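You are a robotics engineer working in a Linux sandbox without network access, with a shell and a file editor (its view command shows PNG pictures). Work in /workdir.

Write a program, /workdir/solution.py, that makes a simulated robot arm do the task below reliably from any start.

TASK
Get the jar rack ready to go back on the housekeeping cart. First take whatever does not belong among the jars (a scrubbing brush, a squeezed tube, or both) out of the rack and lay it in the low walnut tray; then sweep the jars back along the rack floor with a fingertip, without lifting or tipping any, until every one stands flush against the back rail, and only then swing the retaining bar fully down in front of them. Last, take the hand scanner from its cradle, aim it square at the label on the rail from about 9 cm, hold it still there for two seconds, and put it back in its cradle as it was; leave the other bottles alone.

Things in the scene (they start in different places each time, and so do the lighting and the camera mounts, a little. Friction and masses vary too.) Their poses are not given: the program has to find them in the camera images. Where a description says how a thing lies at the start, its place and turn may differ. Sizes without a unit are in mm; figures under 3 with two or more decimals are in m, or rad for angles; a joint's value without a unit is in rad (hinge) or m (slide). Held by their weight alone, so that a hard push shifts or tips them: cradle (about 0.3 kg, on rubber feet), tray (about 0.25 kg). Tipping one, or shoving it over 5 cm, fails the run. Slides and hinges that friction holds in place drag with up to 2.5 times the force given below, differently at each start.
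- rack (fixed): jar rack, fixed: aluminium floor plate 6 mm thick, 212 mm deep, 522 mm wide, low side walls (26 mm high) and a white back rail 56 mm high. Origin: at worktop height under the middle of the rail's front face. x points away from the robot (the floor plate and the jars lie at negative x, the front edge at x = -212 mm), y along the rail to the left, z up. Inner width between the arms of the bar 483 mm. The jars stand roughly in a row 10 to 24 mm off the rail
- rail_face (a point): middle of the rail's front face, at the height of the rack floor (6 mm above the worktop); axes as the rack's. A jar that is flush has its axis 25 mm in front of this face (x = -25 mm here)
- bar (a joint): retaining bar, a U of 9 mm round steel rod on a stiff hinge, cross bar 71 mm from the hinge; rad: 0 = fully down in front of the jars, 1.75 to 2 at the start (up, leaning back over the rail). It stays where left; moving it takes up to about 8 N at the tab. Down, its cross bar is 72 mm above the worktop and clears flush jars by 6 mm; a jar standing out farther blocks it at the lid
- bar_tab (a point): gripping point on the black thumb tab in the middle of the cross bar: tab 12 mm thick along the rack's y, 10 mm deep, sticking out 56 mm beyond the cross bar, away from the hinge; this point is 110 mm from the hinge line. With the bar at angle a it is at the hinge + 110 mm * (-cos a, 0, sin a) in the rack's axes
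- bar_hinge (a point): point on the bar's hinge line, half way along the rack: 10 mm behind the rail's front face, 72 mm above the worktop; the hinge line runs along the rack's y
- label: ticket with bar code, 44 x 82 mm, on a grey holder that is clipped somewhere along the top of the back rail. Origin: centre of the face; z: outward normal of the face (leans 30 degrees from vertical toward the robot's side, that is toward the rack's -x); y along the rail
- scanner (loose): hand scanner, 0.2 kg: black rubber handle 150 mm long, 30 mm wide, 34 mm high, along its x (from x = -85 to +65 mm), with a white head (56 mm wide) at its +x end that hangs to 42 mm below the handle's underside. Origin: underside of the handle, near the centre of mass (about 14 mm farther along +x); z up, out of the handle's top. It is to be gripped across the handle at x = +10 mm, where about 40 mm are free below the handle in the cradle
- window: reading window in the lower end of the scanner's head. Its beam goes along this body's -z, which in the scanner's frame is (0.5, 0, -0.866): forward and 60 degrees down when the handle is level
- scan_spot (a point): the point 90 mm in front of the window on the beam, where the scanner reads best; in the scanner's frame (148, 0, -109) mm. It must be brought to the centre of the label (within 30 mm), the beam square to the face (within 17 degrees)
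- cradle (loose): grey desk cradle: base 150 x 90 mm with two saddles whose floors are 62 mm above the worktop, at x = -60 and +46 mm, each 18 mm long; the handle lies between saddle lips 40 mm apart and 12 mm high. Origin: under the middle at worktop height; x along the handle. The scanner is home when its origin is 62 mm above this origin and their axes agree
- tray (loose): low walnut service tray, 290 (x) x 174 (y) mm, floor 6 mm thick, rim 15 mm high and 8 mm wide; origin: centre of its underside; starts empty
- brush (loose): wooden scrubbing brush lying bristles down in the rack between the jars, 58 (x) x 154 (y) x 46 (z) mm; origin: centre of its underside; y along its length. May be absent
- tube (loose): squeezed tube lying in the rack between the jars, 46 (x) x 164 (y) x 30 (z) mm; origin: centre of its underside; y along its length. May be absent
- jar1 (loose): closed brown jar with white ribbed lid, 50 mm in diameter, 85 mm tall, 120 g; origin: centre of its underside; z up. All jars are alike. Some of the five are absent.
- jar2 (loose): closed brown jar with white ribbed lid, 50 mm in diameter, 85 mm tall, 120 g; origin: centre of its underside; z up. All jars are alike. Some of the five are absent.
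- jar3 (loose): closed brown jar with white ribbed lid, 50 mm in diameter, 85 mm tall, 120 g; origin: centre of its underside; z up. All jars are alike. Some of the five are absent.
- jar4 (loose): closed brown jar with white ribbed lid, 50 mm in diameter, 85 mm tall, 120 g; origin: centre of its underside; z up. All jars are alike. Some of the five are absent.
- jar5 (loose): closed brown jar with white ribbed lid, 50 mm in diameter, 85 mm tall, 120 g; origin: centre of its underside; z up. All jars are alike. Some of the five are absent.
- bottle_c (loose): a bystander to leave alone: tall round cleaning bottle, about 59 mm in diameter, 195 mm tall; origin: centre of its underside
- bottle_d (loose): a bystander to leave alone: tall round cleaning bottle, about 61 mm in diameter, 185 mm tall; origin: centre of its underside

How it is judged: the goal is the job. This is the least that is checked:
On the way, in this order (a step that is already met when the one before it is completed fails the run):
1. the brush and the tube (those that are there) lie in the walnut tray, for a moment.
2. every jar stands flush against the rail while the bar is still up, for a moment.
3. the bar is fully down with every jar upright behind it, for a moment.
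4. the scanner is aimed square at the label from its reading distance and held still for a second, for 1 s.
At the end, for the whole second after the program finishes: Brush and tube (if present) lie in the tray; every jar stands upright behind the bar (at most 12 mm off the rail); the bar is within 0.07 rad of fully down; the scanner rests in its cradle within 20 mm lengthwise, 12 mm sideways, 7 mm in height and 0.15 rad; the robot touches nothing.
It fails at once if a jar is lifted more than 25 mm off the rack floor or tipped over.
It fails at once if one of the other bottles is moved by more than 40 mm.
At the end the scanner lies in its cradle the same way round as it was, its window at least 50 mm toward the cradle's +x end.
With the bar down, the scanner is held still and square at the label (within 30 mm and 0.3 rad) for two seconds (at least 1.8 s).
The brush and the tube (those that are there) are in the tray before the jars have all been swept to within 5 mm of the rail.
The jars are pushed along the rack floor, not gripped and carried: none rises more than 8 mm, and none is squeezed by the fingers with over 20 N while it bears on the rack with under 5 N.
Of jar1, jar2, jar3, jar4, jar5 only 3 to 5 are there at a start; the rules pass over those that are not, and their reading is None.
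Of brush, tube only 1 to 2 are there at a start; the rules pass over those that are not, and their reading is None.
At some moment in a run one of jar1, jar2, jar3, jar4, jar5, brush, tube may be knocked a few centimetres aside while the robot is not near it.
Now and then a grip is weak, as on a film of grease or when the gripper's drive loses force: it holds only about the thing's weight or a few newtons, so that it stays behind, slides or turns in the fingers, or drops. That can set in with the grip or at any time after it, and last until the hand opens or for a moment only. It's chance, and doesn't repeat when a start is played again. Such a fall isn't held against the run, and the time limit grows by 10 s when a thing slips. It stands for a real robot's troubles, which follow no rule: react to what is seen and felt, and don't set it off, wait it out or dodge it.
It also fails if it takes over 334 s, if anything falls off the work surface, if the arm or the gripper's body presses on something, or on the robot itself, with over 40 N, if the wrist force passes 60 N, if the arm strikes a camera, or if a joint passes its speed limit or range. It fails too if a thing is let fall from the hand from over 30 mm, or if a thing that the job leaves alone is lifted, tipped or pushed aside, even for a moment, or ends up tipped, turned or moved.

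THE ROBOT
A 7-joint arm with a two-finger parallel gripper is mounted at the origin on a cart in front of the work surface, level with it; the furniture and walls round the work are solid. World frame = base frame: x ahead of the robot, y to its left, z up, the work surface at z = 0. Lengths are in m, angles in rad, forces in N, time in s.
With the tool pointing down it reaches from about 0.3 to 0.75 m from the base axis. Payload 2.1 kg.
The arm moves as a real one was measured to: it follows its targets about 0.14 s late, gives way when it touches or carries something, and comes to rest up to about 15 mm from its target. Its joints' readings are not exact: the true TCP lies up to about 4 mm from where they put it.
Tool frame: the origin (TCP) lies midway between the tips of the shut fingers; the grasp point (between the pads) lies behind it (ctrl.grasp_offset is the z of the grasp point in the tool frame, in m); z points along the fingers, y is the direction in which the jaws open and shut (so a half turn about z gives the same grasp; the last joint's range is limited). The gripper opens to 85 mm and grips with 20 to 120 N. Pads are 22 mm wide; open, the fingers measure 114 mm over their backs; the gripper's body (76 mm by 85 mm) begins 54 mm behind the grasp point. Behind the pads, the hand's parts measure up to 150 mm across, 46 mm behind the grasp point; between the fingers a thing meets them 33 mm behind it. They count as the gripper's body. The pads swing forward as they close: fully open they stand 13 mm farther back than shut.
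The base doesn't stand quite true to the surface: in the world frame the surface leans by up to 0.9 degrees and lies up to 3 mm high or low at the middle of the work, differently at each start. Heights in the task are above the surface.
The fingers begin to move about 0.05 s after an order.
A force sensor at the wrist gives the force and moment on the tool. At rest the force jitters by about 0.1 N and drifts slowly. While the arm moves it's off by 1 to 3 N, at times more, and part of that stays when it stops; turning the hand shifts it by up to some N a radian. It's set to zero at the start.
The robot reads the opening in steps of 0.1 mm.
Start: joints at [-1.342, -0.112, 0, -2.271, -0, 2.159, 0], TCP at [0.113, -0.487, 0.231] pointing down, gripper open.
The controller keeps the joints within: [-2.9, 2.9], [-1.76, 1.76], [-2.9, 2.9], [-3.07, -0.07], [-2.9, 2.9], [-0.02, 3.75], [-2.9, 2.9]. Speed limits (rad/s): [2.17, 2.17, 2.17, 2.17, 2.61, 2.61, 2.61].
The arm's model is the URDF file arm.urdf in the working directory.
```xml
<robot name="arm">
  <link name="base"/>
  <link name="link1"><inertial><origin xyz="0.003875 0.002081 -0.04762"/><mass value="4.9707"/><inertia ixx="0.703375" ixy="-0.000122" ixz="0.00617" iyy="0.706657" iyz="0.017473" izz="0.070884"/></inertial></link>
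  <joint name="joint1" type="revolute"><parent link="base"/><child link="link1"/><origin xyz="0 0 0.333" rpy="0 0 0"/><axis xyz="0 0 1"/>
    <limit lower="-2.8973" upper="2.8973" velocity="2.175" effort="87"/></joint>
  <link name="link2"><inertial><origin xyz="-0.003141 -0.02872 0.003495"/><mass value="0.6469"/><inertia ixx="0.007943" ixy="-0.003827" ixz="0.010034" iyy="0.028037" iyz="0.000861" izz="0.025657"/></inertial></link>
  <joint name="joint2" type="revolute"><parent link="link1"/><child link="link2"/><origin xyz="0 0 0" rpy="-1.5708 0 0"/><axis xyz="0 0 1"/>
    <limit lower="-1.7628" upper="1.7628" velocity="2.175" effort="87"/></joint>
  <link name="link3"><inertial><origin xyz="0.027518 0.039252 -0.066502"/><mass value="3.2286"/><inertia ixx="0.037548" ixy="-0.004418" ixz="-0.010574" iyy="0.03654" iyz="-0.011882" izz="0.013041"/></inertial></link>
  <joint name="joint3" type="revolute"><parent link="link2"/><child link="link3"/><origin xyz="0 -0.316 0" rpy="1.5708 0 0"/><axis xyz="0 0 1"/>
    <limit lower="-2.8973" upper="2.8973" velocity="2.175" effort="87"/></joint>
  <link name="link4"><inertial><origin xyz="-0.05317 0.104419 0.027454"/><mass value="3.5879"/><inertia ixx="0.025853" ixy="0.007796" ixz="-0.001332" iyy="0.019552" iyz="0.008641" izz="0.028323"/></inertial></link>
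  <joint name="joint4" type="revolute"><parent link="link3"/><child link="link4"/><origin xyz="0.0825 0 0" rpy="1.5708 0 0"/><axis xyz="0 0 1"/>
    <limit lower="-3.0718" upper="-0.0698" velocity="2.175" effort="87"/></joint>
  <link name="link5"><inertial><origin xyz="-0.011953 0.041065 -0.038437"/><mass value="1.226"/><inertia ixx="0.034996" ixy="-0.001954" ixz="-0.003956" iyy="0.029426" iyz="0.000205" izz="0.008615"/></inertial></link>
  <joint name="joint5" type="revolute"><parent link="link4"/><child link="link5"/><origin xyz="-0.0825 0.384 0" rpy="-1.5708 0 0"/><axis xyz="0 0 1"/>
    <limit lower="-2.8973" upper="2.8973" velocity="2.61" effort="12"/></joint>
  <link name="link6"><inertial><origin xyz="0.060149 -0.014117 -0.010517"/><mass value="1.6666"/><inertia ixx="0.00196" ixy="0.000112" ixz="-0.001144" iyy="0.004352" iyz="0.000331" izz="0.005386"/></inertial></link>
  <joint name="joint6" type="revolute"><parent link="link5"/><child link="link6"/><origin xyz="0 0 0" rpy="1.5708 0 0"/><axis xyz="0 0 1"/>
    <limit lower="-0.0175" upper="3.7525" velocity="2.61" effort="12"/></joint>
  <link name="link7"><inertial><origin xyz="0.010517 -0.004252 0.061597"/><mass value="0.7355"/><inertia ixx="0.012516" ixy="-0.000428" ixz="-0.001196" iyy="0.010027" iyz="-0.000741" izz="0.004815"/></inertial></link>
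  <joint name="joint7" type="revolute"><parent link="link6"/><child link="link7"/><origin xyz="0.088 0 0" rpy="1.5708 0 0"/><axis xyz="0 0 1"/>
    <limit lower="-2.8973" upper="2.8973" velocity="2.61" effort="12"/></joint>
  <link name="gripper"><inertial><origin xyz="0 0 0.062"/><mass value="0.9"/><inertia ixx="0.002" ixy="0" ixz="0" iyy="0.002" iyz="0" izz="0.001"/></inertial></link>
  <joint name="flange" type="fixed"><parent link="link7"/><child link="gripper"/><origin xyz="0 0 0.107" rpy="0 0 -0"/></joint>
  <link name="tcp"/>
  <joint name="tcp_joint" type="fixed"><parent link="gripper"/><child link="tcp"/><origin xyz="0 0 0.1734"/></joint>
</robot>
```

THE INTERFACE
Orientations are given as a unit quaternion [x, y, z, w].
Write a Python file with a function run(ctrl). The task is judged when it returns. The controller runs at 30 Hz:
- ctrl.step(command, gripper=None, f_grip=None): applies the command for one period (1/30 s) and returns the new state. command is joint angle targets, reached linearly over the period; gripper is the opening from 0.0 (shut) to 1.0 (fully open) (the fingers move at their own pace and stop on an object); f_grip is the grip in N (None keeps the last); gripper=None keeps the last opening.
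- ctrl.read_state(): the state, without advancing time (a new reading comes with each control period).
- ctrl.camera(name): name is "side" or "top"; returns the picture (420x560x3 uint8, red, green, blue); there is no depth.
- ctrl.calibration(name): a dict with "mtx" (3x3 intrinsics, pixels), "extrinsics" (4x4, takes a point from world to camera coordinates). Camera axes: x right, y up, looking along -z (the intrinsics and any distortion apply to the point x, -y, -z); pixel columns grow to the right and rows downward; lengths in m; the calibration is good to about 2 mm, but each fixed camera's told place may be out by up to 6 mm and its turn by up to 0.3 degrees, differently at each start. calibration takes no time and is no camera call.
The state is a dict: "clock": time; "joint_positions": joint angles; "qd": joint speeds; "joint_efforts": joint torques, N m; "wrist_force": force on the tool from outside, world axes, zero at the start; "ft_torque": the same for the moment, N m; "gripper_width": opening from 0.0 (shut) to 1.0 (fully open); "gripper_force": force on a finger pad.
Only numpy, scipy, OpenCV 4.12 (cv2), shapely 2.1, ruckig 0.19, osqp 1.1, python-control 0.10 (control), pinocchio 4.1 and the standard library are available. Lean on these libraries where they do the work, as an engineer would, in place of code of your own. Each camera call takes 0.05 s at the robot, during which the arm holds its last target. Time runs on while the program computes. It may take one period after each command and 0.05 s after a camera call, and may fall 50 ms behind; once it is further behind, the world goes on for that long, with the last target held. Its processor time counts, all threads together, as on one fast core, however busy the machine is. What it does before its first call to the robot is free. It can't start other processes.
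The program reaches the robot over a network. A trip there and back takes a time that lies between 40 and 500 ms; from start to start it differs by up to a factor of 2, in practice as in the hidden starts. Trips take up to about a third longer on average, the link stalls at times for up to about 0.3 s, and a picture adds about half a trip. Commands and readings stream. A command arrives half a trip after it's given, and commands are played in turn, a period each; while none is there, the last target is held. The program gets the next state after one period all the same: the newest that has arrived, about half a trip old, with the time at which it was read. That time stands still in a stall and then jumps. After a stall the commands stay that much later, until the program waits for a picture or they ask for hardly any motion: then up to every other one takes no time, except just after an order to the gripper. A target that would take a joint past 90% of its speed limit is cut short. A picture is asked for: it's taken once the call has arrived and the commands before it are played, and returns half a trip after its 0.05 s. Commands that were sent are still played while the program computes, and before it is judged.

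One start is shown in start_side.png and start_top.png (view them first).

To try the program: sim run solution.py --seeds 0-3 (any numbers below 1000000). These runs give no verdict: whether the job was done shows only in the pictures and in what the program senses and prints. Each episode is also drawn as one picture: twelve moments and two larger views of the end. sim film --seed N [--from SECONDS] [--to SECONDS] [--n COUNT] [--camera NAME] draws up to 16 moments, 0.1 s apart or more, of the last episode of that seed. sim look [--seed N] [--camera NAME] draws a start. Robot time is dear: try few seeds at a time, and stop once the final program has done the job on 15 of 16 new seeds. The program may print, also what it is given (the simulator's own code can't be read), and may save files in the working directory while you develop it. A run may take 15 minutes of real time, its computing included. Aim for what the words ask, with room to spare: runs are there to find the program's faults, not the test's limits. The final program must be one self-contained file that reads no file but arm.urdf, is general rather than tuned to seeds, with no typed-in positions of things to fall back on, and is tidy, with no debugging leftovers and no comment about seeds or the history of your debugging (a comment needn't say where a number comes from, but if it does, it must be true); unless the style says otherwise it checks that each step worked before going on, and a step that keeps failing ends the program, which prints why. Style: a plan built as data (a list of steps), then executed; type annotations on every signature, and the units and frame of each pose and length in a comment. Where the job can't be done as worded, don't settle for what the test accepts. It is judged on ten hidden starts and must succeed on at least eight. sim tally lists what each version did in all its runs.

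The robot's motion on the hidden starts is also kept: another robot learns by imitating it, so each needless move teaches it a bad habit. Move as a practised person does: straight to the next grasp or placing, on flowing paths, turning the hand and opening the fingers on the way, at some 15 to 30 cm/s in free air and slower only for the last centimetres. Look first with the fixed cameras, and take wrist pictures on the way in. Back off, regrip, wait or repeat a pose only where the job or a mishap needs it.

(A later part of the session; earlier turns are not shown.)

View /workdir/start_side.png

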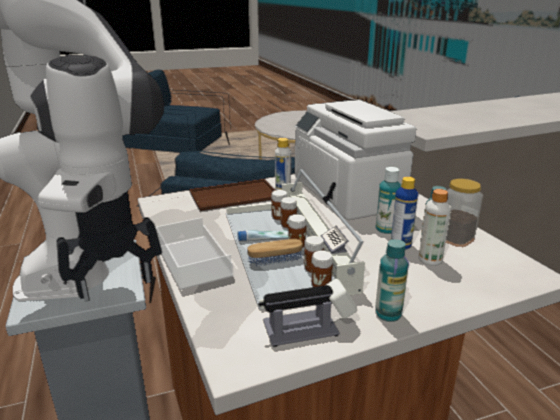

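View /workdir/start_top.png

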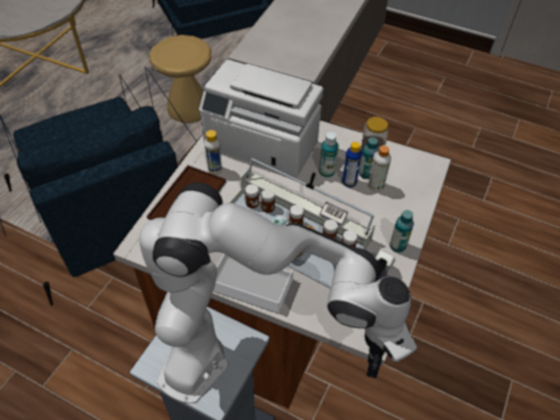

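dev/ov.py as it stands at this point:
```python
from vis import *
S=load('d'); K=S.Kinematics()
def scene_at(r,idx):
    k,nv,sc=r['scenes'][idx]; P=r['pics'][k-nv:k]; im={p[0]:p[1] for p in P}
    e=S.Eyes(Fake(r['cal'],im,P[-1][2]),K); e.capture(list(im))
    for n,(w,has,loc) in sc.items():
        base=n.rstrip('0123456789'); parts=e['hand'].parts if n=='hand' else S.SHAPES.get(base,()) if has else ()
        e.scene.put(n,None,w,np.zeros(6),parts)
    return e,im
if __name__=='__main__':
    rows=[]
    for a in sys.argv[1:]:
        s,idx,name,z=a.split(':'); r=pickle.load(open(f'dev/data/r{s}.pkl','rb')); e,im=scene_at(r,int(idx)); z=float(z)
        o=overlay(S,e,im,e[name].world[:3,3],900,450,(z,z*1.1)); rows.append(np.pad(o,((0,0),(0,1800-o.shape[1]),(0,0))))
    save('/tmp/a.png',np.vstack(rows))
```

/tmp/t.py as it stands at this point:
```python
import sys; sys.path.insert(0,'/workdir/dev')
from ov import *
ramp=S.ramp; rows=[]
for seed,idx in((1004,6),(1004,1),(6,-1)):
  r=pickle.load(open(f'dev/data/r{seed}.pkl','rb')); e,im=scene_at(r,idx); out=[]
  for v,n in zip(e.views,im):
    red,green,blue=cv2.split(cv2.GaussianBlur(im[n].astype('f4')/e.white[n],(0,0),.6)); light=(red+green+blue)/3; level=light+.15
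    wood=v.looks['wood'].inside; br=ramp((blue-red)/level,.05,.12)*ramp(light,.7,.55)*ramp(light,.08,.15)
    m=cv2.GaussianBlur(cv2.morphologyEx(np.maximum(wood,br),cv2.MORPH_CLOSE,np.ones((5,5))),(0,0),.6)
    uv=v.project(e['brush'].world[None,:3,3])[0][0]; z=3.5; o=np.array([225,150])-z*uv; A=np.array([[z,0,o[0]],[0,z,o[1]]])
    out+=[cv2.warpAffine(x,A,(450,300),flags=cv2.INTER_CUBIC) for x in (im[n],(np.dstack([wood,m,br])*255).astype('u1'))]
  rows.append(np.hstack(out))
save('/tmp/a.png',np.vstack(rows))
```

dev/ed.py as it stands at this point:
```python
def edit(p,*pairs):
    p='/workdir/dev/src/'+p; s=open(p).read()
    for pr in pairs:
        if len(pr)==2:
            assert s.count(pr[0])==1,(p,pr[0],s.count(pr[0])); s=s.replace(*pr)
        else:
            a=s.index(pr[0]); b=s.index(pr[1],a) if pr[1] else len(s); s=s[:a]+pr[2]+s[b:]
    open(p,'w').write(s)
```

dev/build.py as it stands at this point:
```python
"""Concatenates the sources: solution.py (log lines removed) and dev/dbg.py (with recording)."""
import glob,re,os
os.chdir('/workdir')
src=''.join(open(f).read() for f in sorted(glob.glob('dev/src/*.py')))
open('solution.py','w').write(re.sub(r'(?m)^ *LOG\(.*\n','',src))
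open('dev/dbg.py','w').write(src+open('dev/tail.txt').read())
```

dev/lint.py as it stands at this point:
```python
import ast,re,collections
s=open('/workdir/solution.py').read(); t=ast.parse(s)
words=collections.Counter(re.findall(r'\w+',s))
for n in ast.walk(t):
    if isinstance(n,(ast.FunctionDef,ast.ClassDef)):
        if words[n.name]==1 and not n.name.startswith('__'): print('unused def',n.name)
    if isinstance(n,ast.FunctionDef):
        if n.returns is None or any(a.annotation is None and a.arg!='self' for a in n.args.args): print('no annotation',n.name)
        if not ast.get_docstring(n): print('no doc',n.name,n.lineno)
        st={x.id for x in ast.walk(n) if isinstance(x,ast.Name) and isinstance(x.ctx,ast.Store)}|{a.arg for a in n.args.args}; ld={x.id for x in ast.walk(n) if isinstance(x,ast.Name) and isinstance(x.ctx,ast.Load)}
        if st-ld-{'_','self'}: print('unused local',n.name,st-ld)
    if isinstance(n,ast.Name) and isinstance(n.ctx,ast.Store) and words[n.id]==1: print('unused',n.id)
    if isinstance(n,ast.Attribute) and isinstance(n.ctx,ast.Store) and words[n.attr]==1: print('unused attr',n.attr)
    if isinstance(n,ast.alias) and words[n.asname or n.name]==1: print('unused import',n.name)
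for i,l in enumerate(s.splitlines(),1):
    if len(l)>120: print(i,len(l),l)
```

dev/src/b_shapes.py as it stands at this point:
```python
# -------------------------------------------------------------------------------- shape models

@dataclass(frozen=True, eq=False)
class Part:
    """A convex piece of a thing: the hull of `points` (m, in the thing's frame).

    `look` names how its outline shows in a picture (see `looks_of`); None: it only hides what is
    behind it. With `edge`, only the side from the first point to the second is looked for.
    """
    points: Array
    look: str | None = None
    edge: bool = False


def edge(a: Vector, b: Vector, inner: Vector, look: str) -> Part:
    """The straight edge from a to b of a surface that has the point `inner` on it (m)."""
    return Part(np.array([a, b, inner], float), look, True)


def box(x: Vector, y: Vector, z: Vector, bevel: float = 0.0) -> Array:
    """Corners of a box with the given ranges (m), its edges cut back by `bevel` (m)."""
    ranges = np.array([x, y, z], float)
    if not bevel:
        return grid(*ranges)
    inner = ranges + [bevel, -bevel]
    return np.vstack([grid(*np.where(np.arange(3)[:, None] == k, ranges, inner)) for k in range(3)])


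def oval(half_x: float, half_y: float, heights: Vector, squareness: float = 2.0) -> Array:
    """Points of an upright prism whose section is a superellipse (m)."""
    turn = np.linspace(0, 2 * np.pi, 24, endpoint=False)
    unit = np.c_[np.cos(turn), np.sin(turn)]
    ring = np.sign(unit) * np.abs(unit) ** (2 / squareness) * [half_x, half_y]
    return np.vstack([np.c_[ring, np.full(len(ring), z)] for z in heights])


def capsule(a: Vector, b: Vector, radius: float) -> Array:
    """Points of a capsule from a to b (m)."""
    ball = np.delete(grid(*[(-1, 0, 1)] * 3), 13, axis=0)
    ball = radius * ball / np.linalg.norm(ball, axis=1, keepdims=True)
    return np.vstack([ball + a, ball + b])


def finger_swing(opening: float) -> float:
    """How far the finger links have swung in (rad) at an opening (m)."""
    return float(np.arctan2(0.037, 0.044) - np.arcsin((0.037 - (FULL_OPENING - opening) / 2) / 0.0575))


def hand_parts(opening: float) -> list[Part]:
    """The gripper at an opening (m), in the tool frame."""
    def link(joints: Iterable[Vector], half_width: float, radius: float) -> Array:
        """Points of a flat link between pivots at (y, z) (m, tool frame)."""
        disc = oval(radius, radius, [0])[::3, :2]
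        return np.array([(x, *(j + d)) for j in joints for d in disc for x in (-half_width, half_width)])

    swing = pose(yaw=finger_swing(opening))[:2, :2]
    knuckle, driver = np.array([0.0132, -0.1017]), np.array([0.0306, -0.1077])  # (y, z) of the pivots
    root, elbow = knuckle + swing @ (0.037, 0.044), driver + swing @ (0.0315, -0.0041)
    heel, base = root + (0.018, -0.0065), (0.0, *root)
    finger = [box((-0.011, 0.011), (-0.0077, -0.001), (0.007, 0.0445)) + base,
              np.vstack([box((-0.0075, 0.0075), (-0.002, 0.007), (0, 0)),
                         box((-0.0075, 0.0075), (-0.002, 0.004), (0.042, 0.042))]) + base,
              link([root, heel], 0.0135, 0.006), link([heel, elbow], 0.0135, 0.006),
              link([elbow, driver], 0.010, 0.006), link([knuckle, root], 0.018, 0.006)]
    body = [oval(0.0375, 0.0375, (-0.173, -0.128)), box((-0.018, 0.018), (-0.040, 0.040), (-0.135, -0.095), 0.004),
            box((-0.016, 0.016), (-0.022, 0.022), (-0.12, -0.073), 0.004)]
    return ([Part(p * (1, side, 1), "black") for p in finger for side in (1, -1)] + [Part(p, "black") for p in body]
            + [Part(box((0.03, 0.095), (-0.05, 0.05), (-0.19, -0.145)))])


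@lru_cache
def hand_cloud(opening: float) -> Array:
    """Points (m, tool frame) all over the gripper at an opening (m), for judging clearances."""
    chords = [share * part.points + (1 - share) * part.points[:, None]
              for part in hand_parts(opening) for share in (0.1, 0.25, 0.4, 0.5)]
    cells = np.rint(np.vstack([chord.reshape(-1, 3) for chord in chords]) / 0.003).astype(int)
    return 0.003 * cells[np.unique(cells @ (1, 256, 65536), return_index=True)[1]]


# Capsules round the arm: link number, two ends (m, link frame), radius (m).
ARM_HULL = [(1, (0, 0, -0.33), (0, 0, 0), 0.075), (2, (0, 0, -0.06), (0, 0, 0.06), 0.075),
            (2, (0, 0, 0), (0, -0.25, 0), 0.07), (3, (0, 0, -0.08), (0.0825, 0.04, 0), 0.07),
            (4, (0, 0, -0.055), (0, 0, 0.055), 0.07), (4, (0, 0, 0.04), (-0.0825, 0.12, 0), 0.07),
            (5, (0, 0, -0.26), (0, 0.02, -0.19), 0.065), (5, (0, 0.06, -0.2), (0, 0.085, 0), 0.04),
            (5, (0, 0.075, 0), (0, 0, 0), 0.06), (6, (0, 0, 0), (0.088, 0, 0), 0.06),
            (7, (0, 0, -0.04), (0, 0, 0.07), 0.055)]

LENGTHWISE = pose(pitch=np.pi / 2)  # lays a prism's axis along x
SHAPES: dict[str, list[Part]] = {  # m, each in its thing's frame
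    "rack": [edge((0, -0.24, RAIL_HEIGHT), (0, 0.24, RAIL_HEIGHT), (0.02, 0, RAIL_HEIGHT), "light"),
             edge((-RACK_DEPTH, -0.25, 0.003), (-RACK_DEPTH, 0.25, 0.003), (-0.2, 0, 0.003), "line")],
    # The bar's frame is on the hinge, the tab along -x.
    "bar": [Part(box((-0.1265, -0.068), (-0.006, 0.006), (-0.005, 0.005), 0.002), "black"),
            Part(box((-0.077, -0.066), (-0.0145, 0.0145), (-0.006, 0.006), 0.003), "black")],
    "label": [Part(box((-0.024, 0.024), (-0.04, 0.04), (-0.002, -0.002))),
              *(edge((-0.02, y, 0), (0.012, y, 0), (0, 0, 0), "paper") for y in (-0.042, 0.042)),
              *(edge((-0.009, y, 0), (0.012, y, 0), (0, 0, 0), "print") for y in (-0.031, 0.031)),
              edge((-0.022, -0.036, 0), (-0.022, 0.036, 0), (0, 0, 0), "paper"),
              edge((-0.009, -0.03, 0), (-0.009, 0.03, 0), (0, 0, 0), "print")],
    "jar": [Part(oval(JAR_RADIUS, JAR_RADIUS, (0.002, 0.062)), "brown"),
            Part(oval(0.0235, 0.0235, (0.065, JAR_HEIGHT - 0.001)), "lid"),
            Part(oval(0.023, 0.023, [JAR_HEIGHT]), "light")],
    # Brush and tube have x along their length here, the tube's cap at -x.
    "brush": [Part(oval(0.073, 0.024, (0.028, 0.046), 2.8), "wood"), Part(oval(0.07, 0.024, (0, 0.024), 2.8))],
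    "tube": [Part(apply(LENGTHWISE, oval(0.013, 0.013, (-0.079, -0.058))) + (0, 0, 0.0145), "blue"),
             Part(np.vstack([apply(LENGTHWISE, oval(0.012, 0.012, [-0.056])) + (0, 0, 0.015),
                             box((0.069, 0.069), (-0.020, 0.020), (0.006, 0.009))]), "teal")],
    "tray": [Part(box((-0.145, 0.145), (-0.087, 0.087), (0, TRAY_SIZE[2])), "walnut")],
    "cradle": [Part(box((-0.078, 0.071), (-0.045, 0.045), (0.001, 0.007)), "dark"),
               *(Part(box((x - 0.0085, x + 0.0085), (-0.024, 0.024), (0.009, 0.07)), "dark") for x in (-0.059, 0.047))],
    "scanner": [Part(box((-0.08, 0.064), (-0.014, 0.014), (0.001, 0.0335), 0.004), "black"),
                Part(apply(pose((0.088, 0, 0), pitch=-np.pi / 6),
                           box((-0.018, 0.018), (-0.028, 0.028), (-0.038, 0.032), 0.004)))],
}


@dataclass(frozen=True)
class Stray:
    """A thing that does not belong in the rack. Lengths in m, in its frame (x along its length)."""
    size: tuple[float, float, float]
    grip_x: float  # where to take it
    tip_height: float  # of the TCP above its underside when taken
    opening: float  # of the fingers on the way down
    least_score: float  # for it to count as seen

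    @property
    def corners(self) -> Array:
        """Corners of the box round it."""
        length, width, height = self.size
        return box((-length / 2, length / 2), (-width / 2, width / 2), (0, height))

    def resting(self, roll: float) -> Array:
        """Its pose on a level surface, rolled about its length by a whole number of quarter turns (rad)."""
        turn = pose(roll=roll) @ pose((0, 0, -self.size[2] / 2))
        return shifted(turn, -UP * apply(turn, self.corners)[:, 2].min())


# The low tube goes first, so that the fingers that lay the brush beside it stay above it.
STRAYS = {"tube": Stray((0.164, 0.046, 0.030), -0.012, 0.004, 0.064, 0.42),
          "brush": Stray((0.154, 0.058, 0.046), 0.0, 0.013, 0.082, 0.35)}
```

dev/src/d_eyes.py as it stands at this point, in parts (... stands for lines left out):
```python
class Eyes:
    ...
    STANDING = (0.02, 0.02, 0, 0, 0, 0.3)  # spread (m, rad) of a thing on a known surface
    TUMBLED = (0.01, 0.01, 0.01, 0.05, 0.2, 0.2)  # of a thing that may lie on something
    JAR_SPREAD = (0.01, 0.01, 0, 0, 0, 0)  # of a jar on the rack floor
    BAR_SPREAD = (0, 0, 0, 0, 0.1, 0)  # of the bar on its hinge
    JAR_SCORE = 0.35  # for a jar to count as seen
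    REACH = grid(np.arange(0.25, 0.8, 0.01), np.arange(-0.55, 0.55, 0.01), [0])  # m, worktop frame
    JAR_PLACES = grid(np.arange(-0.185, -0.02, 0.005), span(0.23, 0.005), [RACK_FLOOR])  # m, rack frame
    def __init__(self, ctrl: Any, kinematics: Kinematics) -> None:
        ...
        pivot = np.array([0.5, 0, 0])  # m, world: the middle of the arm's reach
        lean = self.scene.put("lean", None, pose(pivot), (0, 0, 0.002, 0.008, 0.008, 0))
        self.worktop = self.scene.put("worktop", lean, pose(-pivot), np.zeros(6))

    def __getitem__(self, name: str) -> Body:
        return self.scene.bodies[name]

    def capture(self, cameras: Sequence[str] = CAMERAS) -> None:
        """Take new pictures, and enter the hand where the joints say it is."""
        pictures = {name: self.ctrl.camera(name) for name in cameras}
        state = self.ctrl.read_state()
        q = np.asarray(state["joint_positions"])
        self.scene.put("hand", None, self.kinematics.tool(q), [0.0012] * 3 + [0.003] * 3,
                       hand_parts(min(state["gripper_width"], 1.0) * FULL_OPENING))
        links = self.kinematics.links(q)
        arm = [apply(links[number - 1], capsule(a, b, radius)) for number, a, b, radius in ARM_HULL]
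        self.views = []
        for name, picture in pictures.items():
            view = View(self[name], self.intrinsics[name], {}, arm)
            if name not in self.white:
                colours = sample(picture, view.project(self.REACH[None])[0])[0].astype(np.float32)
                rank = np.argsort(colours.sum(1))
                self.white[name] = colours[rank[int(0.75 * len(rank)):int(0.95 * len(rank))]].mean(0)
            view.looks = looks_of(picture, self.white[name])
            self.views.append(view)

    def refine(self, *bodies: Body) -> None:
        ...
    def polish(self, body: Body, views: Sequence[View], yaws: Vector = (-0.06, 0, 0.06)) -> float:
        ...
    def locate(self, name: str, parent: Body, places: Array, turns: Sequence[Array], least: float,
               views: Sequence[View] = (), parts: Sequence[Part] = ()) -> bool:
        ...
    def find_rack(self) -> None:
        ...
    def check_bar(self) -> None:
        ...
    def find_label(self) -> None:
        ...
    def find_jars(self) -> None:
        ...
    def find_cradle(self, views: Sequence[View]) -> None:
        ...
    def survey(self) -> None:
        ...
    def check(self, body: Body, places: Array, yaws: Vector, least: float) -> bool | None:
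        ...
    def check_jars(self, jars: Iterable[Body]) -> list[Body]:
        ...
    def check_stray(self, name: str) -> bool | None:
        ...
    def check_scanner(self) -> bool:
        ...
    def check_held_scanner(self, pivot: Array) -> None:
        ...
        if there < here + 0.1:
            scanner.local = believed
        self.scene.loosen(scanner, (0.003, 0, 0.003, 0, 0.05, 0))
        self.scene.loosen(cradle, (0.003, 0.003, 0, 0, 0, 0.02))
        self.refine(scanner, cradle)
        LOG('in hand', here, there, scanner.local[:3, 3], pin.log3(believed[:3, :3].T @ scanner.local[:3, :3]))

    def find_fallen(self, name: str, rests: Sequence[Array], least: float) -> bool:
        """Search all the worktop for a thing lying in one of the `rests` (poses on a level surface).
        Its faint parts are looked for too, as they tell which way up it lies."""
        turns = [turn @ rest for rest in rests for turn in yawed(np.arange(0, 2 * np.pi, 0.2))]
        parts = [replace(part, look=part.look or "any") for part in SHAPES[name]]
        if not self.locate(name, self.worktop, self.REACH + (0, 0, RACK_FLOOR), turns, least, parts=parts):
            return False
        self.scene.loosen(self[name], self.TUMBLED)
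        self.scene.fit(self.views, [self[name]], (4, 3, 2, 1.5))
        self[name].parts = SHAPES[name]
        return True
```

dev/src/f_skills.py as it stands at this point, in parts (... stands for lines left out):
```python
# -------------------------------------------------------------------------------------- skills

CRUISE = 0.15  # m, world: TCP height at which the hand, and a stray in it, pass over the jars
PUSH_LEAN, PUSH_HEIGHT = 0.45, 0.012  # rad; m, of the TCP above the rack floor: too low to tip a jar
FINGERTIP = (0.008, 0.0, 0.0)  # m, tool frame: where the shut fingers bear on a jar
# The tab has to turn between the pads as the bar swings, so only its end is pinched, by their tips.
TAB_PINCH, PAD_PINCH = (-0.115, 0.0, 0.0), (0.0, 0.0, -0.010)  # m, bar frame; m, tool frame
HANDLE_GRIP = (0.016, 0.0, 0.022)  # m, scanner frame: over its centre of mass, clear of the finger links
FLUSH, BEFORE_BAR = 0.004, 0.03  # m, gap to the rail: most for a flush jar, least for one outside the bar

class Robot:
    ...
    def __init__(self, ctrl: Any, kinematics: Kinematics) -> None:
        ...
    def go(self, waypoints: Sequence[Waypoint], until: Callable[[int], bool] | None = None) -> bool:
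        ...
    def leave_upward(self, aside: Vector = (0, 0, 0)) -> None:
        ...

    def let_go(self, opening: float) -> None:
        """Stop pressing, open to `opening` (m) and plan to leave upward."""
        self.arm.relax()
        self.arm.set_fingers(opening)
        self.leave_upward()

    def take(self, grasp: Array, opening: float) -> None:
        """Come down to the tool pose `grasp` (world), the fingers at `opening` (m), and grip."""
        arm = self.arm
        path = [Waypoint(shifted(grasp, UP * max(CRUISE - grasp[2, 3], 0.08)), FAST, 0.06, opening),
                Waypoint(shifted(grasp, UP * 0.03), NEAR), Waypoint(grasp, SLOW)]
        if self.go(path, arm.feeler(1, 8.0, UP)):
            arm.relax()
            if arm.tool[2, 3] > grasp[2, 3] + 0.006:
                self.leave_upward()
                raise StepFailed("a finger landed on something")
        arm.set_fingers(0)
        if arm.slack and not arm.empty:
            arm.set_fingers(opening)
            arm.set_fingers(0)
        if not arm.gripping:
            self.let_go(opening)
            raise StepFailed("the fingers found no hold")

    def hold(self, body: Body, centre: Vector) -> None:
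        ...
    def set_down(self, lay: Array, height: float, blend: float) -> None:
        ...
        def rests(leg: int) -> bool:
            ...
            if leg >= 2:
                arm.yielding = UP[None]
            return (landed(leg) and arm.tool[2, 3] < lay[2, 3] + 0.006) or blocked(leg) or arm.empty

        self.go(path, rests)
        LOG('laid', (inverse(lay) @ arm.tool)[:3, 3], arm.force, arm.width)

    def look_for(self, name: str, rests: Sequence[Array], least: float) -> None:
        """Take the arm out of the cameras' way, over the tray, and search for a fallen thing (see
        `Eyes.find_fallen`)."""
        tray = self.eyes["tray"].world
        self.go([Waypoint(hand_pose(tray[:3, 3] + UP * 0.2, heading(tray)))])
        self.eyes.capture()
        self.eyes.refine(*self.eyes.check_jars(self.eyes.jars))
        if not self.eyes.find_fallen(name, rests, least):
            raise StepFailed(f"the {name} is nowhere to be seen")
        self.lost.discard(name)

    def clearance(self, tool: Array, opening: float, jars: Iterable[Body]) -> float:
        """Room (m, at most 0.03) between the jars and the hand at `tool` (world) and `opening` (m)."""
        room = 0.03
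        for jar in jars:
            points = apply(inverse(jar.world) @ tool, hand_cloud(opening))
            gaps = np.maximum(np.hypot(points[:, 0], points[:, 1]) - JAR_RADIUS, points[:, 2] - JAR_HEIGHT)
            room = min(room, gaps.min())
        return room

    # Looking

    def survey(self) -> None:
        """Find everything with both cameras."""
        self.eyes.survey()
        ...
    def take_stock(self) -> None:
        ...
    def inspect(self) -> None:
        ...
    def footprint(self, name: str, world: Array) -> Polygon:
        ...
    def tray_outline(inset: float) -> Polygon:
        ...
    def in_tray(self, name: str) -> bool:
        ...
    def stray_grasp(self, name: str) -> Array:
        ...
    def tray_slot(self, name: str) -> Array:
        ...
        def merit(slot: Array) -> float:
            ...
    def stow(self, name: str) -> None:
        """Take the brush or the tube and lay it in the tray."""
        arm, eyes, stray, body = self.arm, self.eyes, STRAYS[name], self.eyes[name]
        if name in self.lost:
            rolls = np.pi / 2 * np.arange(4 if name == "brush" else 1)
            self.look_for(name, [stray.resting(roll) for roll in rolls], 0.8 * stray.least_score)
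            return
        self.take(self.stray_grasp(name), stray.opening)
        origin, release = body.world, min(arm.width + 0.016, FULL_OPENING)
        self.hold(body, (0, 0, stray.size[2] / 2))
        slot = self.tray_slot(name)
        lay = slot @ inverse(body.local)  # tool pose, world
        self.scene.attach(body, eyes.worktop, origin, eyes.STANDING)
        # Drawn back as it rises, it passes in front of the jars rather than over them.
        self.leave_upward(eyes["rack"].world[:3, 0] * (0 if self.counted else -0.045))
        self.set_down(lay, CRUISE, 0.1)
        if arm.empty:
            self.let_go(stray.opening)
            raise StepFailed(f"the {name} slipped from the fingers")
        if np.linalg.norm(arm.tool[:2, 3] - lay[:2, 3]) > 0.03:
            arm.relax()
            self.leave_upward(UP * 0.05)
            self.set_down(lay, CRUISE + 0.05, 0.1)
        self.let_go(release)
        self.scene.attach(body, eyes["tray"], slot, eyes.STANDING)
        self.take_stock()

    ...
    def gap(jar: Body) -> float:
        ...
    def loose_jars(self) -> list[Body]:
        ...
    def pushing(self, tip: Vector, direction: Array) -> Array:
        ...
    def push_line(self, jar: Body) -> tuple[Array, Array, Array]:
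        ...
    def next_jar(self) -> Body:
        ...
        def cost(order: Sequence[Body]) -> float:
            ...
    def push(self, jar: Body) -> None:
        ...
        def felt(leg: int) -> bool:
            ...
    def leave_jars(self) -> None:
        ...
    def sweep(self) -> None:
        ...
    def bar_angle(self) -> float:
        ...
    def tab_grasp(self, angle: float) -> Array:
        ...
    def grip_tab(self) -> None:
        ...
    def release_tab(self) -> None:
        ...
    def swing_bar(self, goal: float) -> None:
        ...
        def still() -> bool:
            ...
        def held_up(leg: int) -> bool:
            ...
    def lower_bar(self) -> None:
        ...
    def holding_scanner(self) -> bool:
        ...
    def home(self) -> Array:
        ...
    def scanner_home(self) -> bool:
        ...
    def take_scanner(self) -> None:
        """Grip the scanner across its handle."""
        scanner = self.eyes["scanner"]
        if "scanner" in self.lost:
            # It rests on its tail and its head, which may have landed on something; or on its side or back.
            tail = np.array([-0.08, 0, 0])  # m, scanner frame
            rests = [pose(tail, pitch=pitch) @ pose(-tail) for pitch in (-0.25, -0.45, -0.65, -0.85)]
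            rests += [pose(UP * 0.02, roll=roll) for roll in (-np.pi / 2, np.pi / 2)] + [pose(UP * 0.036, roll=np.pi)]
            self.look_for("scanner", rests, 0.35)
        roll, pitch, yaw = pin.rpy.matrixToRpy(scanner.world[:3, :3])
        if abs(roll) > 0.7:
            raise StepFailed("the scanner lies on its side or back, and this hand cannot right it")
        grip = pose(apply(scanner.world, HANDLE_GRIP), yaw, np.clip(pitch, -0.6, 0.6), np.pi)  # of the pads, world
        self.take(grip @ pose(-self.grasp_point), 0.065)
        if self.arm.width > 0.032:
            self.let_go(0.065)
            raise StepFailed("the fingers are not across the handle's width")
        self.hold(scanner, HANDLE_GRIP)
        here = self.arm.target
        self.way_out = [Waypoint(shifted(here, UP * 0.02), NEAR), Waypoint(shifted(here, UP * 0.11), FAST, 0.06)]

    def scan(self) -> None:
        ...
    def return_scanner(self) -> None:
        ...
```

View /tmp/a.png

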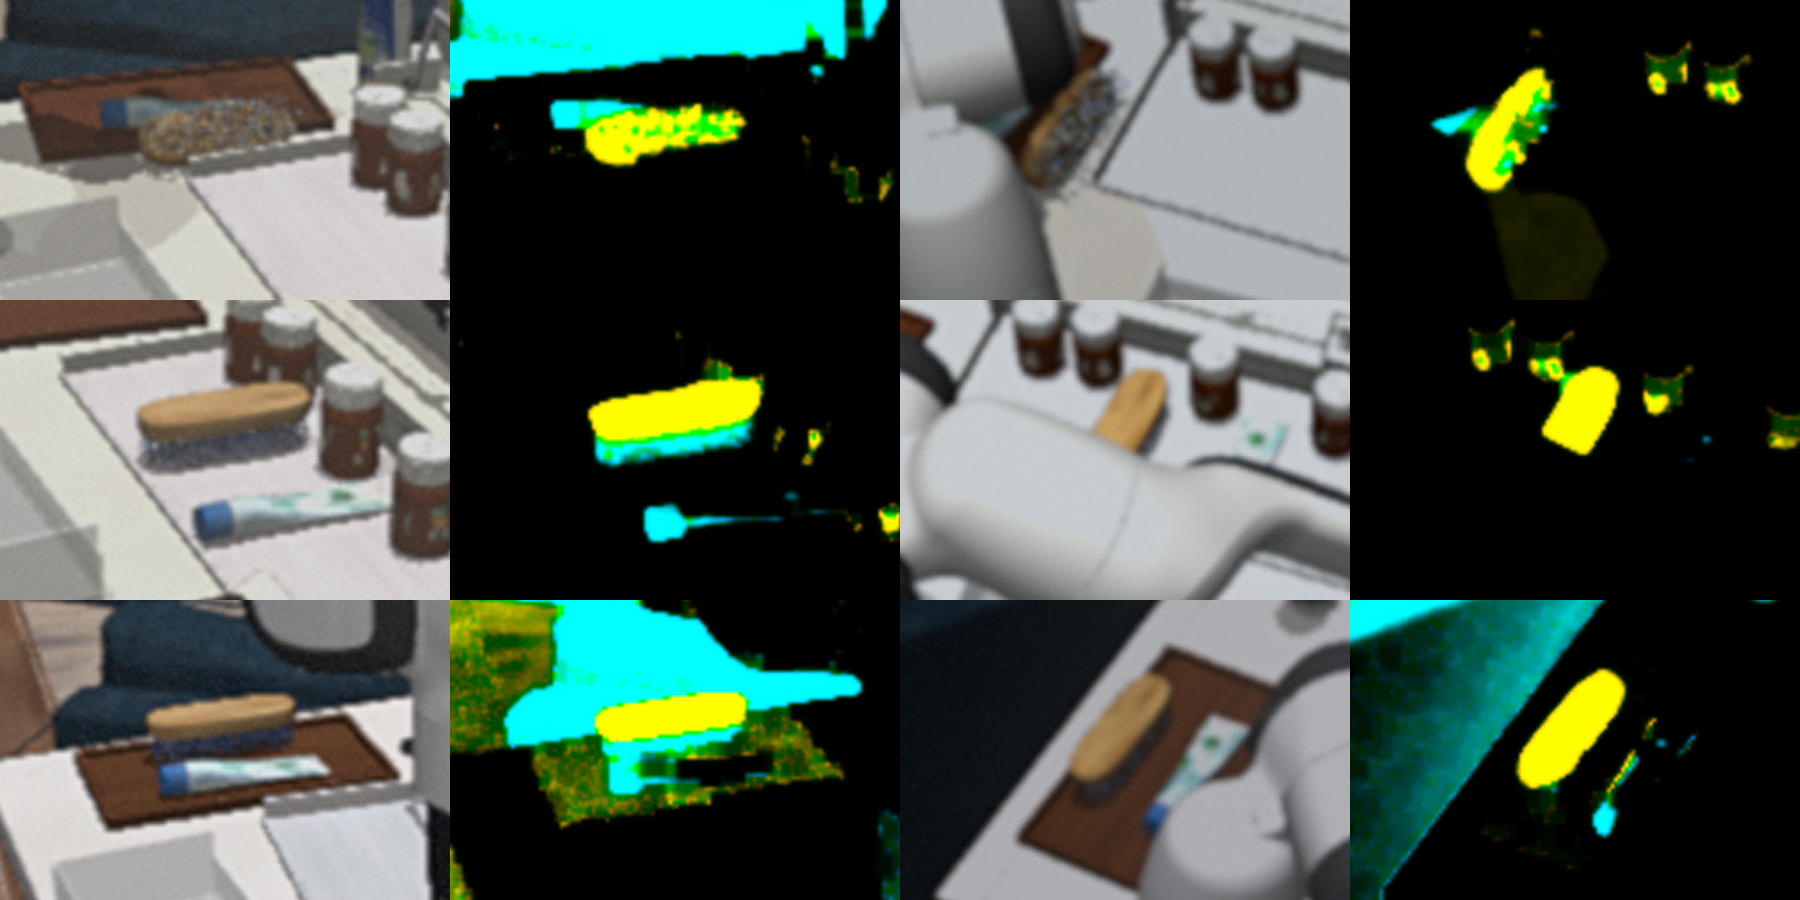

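```bash
cd /workdir; cat > /tmp/t.py <<'E'
import sys; sys.path.insert(0,'/workdir/dev')
from ov import *
r=pickle.load(open('dev/data/r1004.pkl','rb'))
for q,w,g,st in r['steps']:
    if 24.3<st['clock']<25.7: print(round(st['clock'],2),K.tool(st['joint_positions'])[:3,3].round(3),np.round(st['wrist_force'],1),round(st['gripper_width']*85))
e,im=scene_at(r,6); print(e['rack'].world[:3,3],S.heading(e['rack'].world),e['tray'].world[:3,3]); rows=[overlay(S,e,im,e['brush'].world[:3,3],900,450,(7,7))]
st=S.STRAYS['brush']
for roll in np.pi/4*np.arange(-3,5):
    e.find_fallen('brush',[st.resting(roll)],.1); w=e['brush'].world; print(S.L[-1],S.apply(w,(0,0,.023)).round(3),S.pin.rpy.matrixToRpy(w[:3,:3]).round(2))
e.find_fallen('brush',[st.resting(x) for x in np.pi/4*np.arange(5)],.1)
rows.append(overlay(S,e,im,e['brush'].world[:3,3],900,450,(7,7)))
save('/tmp/a.png',np.vstack(rows))
E
python /tmp/t.py
```

View /tmp/a.png

```text
24.32 [0.456 0.391 0.196] [ 1.5  1.7 -0. ] 82
24.36 [0.456 0.386 0.194] [ 1.4  1.1 -0.6] 82
24.39 [0.456 0.38  0.193] [ 0.3  1.6 -0.5] 82
24.43 [0.456 0.373 0.191] [ 1.6  1.3 -0.8] 82
24.46 [0.457 0.365 0.188] [ 2.1  0.7 -0.7] 82
24.49 [0.457 0.357 0.186] [ 1.6  1.4 -0.9] 82
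24.52 [0.458 0.35  0.184] [ 0.1  0.9 -1. ] 82
24.56 [0.458 0.339 0.181] [-0.2  2.2 -1.1] 82
24.59 [0.459 0.33  0.178] [-0.1  1.2 -1.4] 82
24.62 [0.459 0.321 0.175] [ 0.1  0.9 -1.1] 82
24.66 [0.46  0.312 0.172] [ 0.5  2.1 -0.5] 82
24.69 [0.46  0.303 0.17 ] [ 1.7  2.3 -1.1] 82
24.73 [0.461 0.295 0.167] [1.5 1.9 0.1] 82
24.76 [0.461 0.286 0.163] [ 3.4 -0.5  1.6] 82
24.78 [0.461 0.28  0.16 ] [ 1.9 -0.7  1.9] 82
24.82 [0.462 0.27  0.155] [ 1.5 -1.6  1.2] 82
24.86 [0.462 0.264 0.15 ] [ 0.5 -1.4  2.3] 82
24.89 [0.462 0.258 0.145] [ 0.7 -2.4  0.4] 82
24.93 [0.462 0.253 0.14 ] [ 0.5 -3.  -0.1] 82
24.96 [0.462 0.25  0.134] [ 0.3 -1.9 -1.1] 82
24.99 [0.462 0.247 0.129] [ 0.9 -2.4  0.6] 82
25.02 [0.462 0.244 0.123] [ 1.4 -3.1 -1.6] 82
25.06 [0.462 0.242 0.118] [ 1.4 -2.  -1. ] 82
25.09 [0.462 0.241 0.112] [ 0.9 -2.1  0.2] 82
25.12 [0.461 0.24  0.107] [ 1.3 -0.6  0.8] 82
25.16 [0.461 0.239 0.101] [ 0.9 -0.4  0.7] 82
25.19 [0.461 0.239 0.096] [ 1.1  0.1 -0.2] 82
25.23 [0.461 0.238 0.09 ] [1.7 0.4 0.7] 82
25.26 [0.461 0.238 0.084] [ 0.8  0.8 -0.9] 82
25.29 [0.461 0.238 0.079] [ 1.5  1.1 -0.4] 82
25.32 [0.461 0.238 0.074] [ 1.1 -0.7 -1.4] 82
25.36 [0.461 0.238 0.07 ] [ 1.4  0.4 -1. ] 82
25.38 [0.461 0.238 0.067] [ 0.6  0.2 -1.1] 82
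25.43 [0.461 0.238 0.063] [ 0.7  0.3 -1.7] 82
25.46 [0.461 0.238 0.06 ] [ 0.4 -0.  -1.3] 82
25.49 [0.461 0.238 0.058] [-0.3 -0.4 -0.4] 82
25.52 [0.462 0.238 0.056] [-8.5 -2.1 24.6] 82
25.56 [0.463 0.239 0.057] [-0.8 -0.3  7.7] 82
25.59 [0.463 0.24  0.057] [-1.1  0.7  7. ] 82
25.62 [0.463 0.24  0.056] [-2.5 -0.   9.7] 82
25.66 [0.464 0.24  0.056] [-2.8  0.3 10.6] 82
25.69 [0.464 0.241 0.057] [-1.   0.5  7.6] 82
[ 0.6607 -0.0039 -0.0016] 0.07627390490279838 [0.4543 0.4039 0.001 ]
brush 0.47 [0.392 0.309 0.039] [-2.37 -0.07 -0.99]
brush 0.47 [0.461 0.236 0.041] [-1.58  0.   -0.05]
brush 0.46 [0.462 0.284 0.042] [-0.79  0.04  0.1 ]
brush 0.47 [0.466 0.262 0.03 ] [0.   0.01 3.12]
brush 0.45 [0.501 0.284 0.044] [ 0.79  0.01 -3.09]
brush 0.46 [0.465 0.251 0.035] [ 1.56 -0.11 -2.94]
brush 0.51 [0.47  0.287 0.035] [ 2.33  0.06 -3.1 ]
brush 0.43 [0.461 0.325 0.031] [-3.14  0.03  0.64]
```

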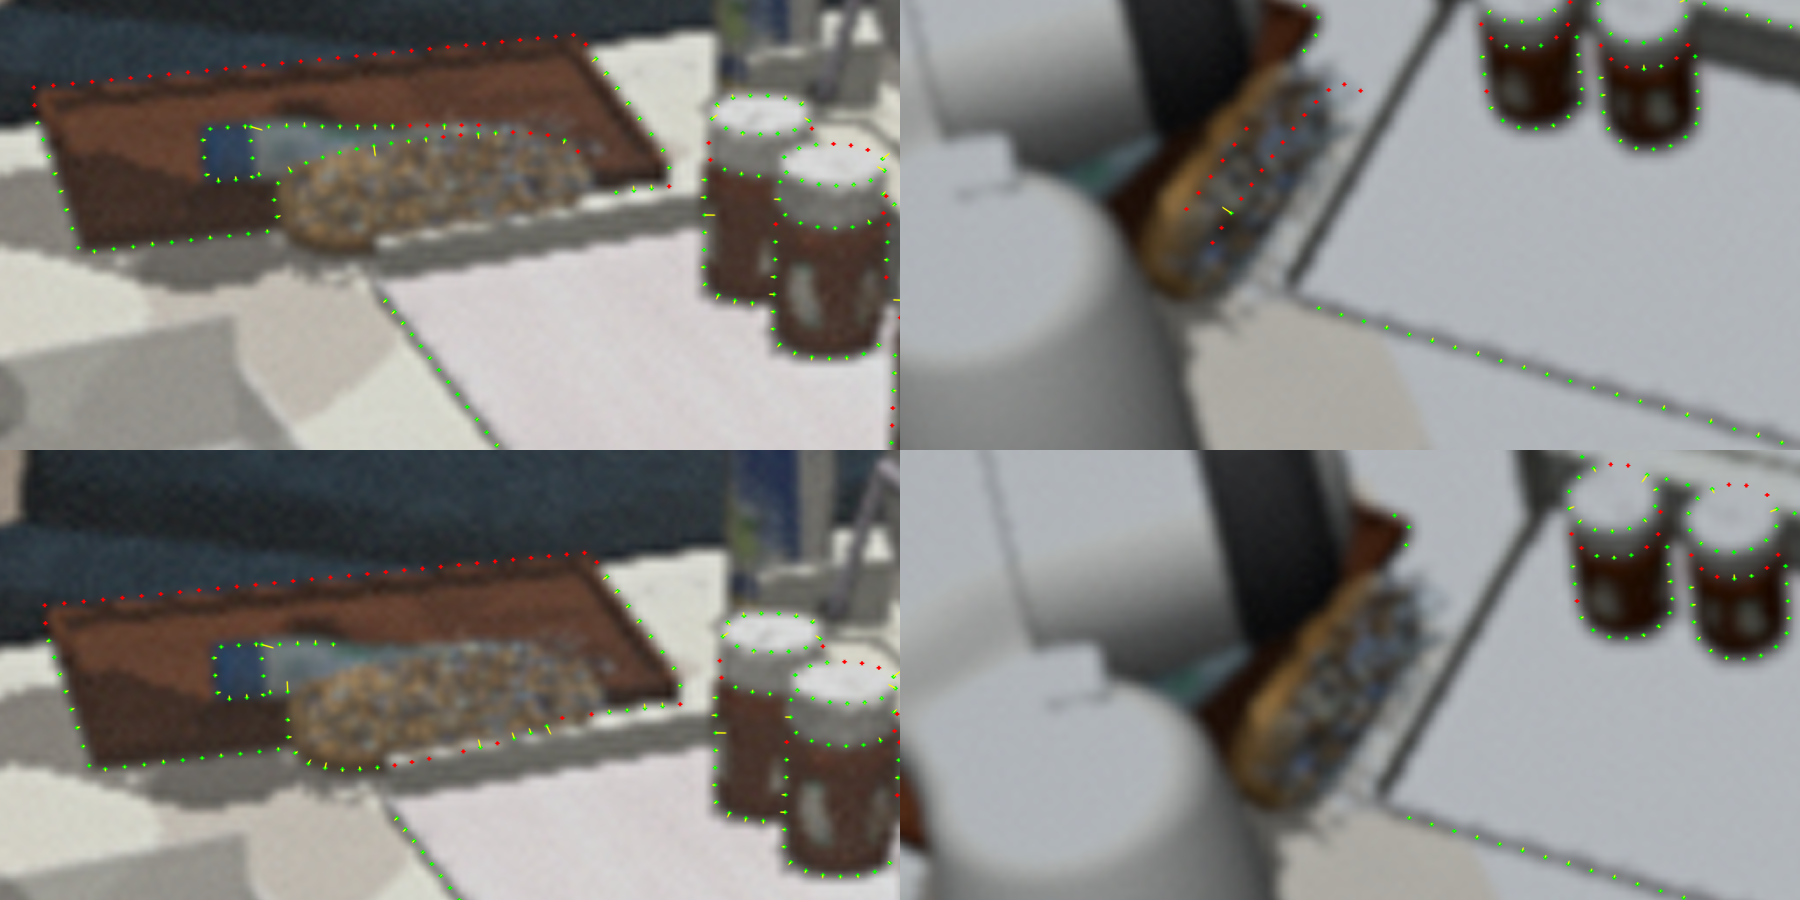

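```bash
cd /workdir/dev; python - <<'E'
from ed import edit
edit('b_shapes.py',
("""0.004)))],
}
""","""0.004)))],
}
# A fallen thing may lie any way up: the scanner's head tells which, and the brush's wood shows through its bristles.
FALLEN_SHAPES = {"scanner": [replace(part, look=part.look or "any") for part in SHAPES["scanner"]],
                 "brush": SHAPES["brush"][:1], "tube": SHAPES["tube"]}
"""),
("rolled about its length by a whole number of quarter turns (rad).","rolled about its length by `roll` (rad)."))
edit('d_eyes.py',
("    def find_fallen(",None,
'''    def find_fallen(self, name: str, rests: Sequence[Array], least: float) -> bool:
        """Search all the worktop for a thing lying in one of the `rests` (poses on a level surface)."""
        turns = [turn @ rest for rest in rests for turn in yawed(np.arange(0, 2 * np.pi, 0.2))]
        if not self.locate(name, self.worktop, self.REACH + UP * RACK_FLOOR, turns, least, parts=FALLEN_SHAPES[name]):
            return False
        self.scene.loosen(self[name], self.TUMBLED)
        self.scene.fit(self.views, [self[name]], (4, 3, 2, 1.5))
        return True


'''),
("""        links = self.kinematics.links(q)
        arm = [apply(links[number - 1], capsule(a, b, radius)) for number, a, b, radius in ARM_HULL]
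        self.views = []
""","""        arm, self.views = self.arm_hulls(q), []
"""),
("    def capture(self",'''    def arm_hulls(self, q: Array) -> list[Array]:
        """Hulls (m, world) round the arm at joint angles q (rad)."""
        links = self.kinematics.links(q)
        return [apply(links[number - 1], capsule(a, b, radius)) for number, a, b, radius in ARM_HULL]

    def hidden_share(self, q: Array, points: Array) -> float:
        """How much of the points (m, world) the arm at q (rad) would hide from the cameras (0 to 1)."""
        hulls = self.arm_hulls(q)
        return float(np.mean([Scene.lookup(self.scene.cover(replace(view, arm=hulls), [])[0], view.project(points)[0]) >= 0
                              for view in self.views]))

    def capture(self'''))
edit('f_skills.py',
("    def look_for(","    def clearance",
'''    def look_for(self, name: str, rests: Sequence[Array], least: float) -> None:
        """Swing the arm out of the cameras' way and search for a fallen thing (see `Eyes.find_fallen`),
        which most likely lies near where the hand has stopped."""
        arm, eyes = self.arm, self.eyes
        near = arm.target[:3, 3] * (1, 1, 0) + grid(span(0.12, 0.03), span(0.15, 0.03), [0.02])  # m, world
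        lookouts = [hand_pose(apply(turn, LOOKOUT), heading(turn)) for turn in yawed(np.arange(-1.2, 1.0, 0.3))]

        def cost(tool: Array) -> float:
            """What the arm hides with the tool at this pose (world), and a little for the way there."""
            q = arm.kinematics.solve(tool, arm.wanted, 12)
            return eyes.hidden_share(q, near) + 0.1 * np.linalg.norm(tool[:3, 3] - arm.target[:3, 3])

        self.go([Waypoint(min(lookouts, key=cost))])
        eyes.capture()
        eyes.refine(*eyes.check_jars(eyes.jars))
        if not eyes.find_fallen(name, rests, least):
            raise StepFailed(f"the {name} is nowhere to be seen")
        self.lost.discard(name)

'''),
("PUSH_LEAN, PUSH_HEIGHT =","LOOKOUT = (0.42, 0.0, 0.25)  # m, world turned with the arm: where the TCP waits during a search\nPUSH_LEAN, PUSH_HEIGHT ="),
('''    def take(self, grasp: Array, opening: float) -> None:
        """Come down to the tool pose `grasp` (world), the fingers at `opening` (m), and grip."""
''','''    def take(self, grasp: Array, opening: float, leeway: float) -> None:
        """Come down to the tool pose `grasp` (world), the fingers at `opening` (m), and grip; or grip
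        up to `leeway` (m) higher, if something is in their way."""
'''),
("grasp[2, 3] + 0.006:","grasp[2, 3] + leeway:"),
("pose(-self.grasp_point), 0.065)","pose(-self.grasp_point), 0.065, 0.006)"),
("""            rolls = np.pi / 2 * np.arange(4 if name == "brush" else 1)
""","        origin, release",
"""            rolls = np.pi / 4 * np.arange(5 if name == "brush" else 1)  # the tube lies flat
            self.look_for(name, [stray.resting(roll) for roll in rolls], 0.8 * stray.least_score)
            if self.in_tray(name):
                return
        try:
            self.take(self.stray_grasp(name), stray.opening, stray.size[2] / 3)
        except StepFailed:
            if body.parent is eyes.worktop:  # it has slipped before, and may not lie as believed
                self.lost.add(name)
            raise
"""))
E
cd ..; python dev/build.py; python dev/lint.py | grep -v 'no doc'; cat > /tmp/t.py <<'E'
import sys; sys.path.insert(0,'/workdir/dev')
from ov import *
r=pickle.load(open('dev/data/r1004.pkl','rb')); e,im=scene_at(r,6); q0=r['pics'][7][2]['joint_positions']
for spot in((.45,.39),(.48,.25),(.52,.1),(.52,-.15),(.4,-.35)):
    near=np.array([*spot,0])+S.grid(S.span(.12,.03),S.span(.15,.03),[.02]); out=[]
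    for turn in S.yawed(np.arange(-1.2,1,.3)):
        T=S.hand_pose(S.apply(turn,(.42,0,.25)),S.heading(turn)); q=K.solve(T,q0,12); out.append(f"{e.hidden_share(q,near):.2f}"+('' if np.abs(K.tool(q)-T).max()<.01 and abs(q[2])<.3 else '!'))
    print(spot,*out)
E
python /tmp/t.py
```

```text
unused def run
unused import annotations
594 123         return float(np.mean([Scene.lookup(self.scene.cover(replace(view, arm=hulls), [])[0], view.project(points)[0]) >= 0
(0.45, 0.39) 0.39 0.39 0.36! 0.40 0.41 0.42 0.40 0.40
(0.48, 0.25) 0.36 0.43 0.26! 0.34 0.27 0.25 0.23 0.24
(0.52, 0.1) 0.35 0.41 0.06! 0.15 0.05 0.02 0.04 0.06
(0.52, -0.15) 0.37 0.32 0.00! 0.00 0.00 0.00 0.00 0.00
(0.4, -0.35) 0.24 0.05 0.00! 0.00 0.00 0.00 0.00 0.00
```

```bash
cd /workdir/dev; python - <<'E'
from ed import edit
edit('d_eyes.py',
("    def arm_hulls(","    def capture(",""),
("        arm, self.views = self.arm_hulls(q), []\n","""        links = self.kinematics.links(q)
        arm = [apply(links[number - 1], capsule(a, b, radius)) for number, a, b, radius in ARM_HULL]
        self.views = []
"""),
("        if not self.locate(name, self.worktop, self.REACH + UP","        return True\n\n",
'''        # The arm's hulls are generous, and nothing on the arm has a stray's colours.
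        views = [replace(view, arm=()) for view in self.views] if name in STRAYS else self.views
        if not self.locate(name, self.worktop, self.REACH + UP * RACK_FLOOR, turns, least, views, FALLEN_SHAPES[name]):
            return False
        self.scene.loosen(self[name], self.TUMBLED)
        self.scene.fit(views, [self[name]], (4, 3, 2, 1.5))
'''))
edit('f_skills.py',
("LOOKOUT = (0.42","PUSH_LEAN, PUSH_HEIGHT =",""),
('        """Swing the arm out of',"        eyes.capture()",
'''        """Take the arm out of the cameras' way, over the tray, and search for a fallen thing (see
        `Eyes.find_fallen`)."""
        eyes = self.eyes
        tray = eyes["tray"].world
        self.go([Waypoint(hand_pose(tray[:3, 3] + UP * 0.2, heading(tray)))])
'''))
E
cd ..; python dev/build.py; python dev/lint.py | grep -v 'no doc'; cat > /tmp/t.py <<'E'
import sys; sys.path.insert(0,'/workdir/dev')
from ov import *
r=pickle.load(open('dev/data/r1004.pkl','rb'))
e,im=scene_at(r,6); st=S.STRAYS['brush']
for roll in np.pi/4*np.arange(5):
    e.find_fallen('brush',[st.resting(roll)],.1); w=e['brush'].world; print(S.L[-1],S.apply(w,(0,0,.023)).round(3),S.pin.rpy.matrixToRpy(w[:3,:3]).round(2))
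e.find_fallen('brush',[st.resting(x) for x in np.pi/4*np.arange(5)],.1)
for v in e.views: v.arm=()
save('/tmp/a.png',overlay(S,e,im,e['brush'].world[:3,3],900,450,(7,7)))
E
python /tmp/t.py
```

View /tmp/a.png

```text
unused def run
unused import annotations
brush 0.35 [0.455 0.265 0.03 ] [-0.01 -0.02 -2.71]
brush 0.38 [0.459 0.277 0.044] [ 0.78 -0.15 -3.05]
brush 0.40 [0.467 0.315 0.025] [1.58 0.01 0.17]
brush 0.47 [0.469 0.31  0.037] [2.35 0.09 0.12]
brush 0.50 [0.471 0.293 0.039] [-3.13 -0.11 -3.06]
```

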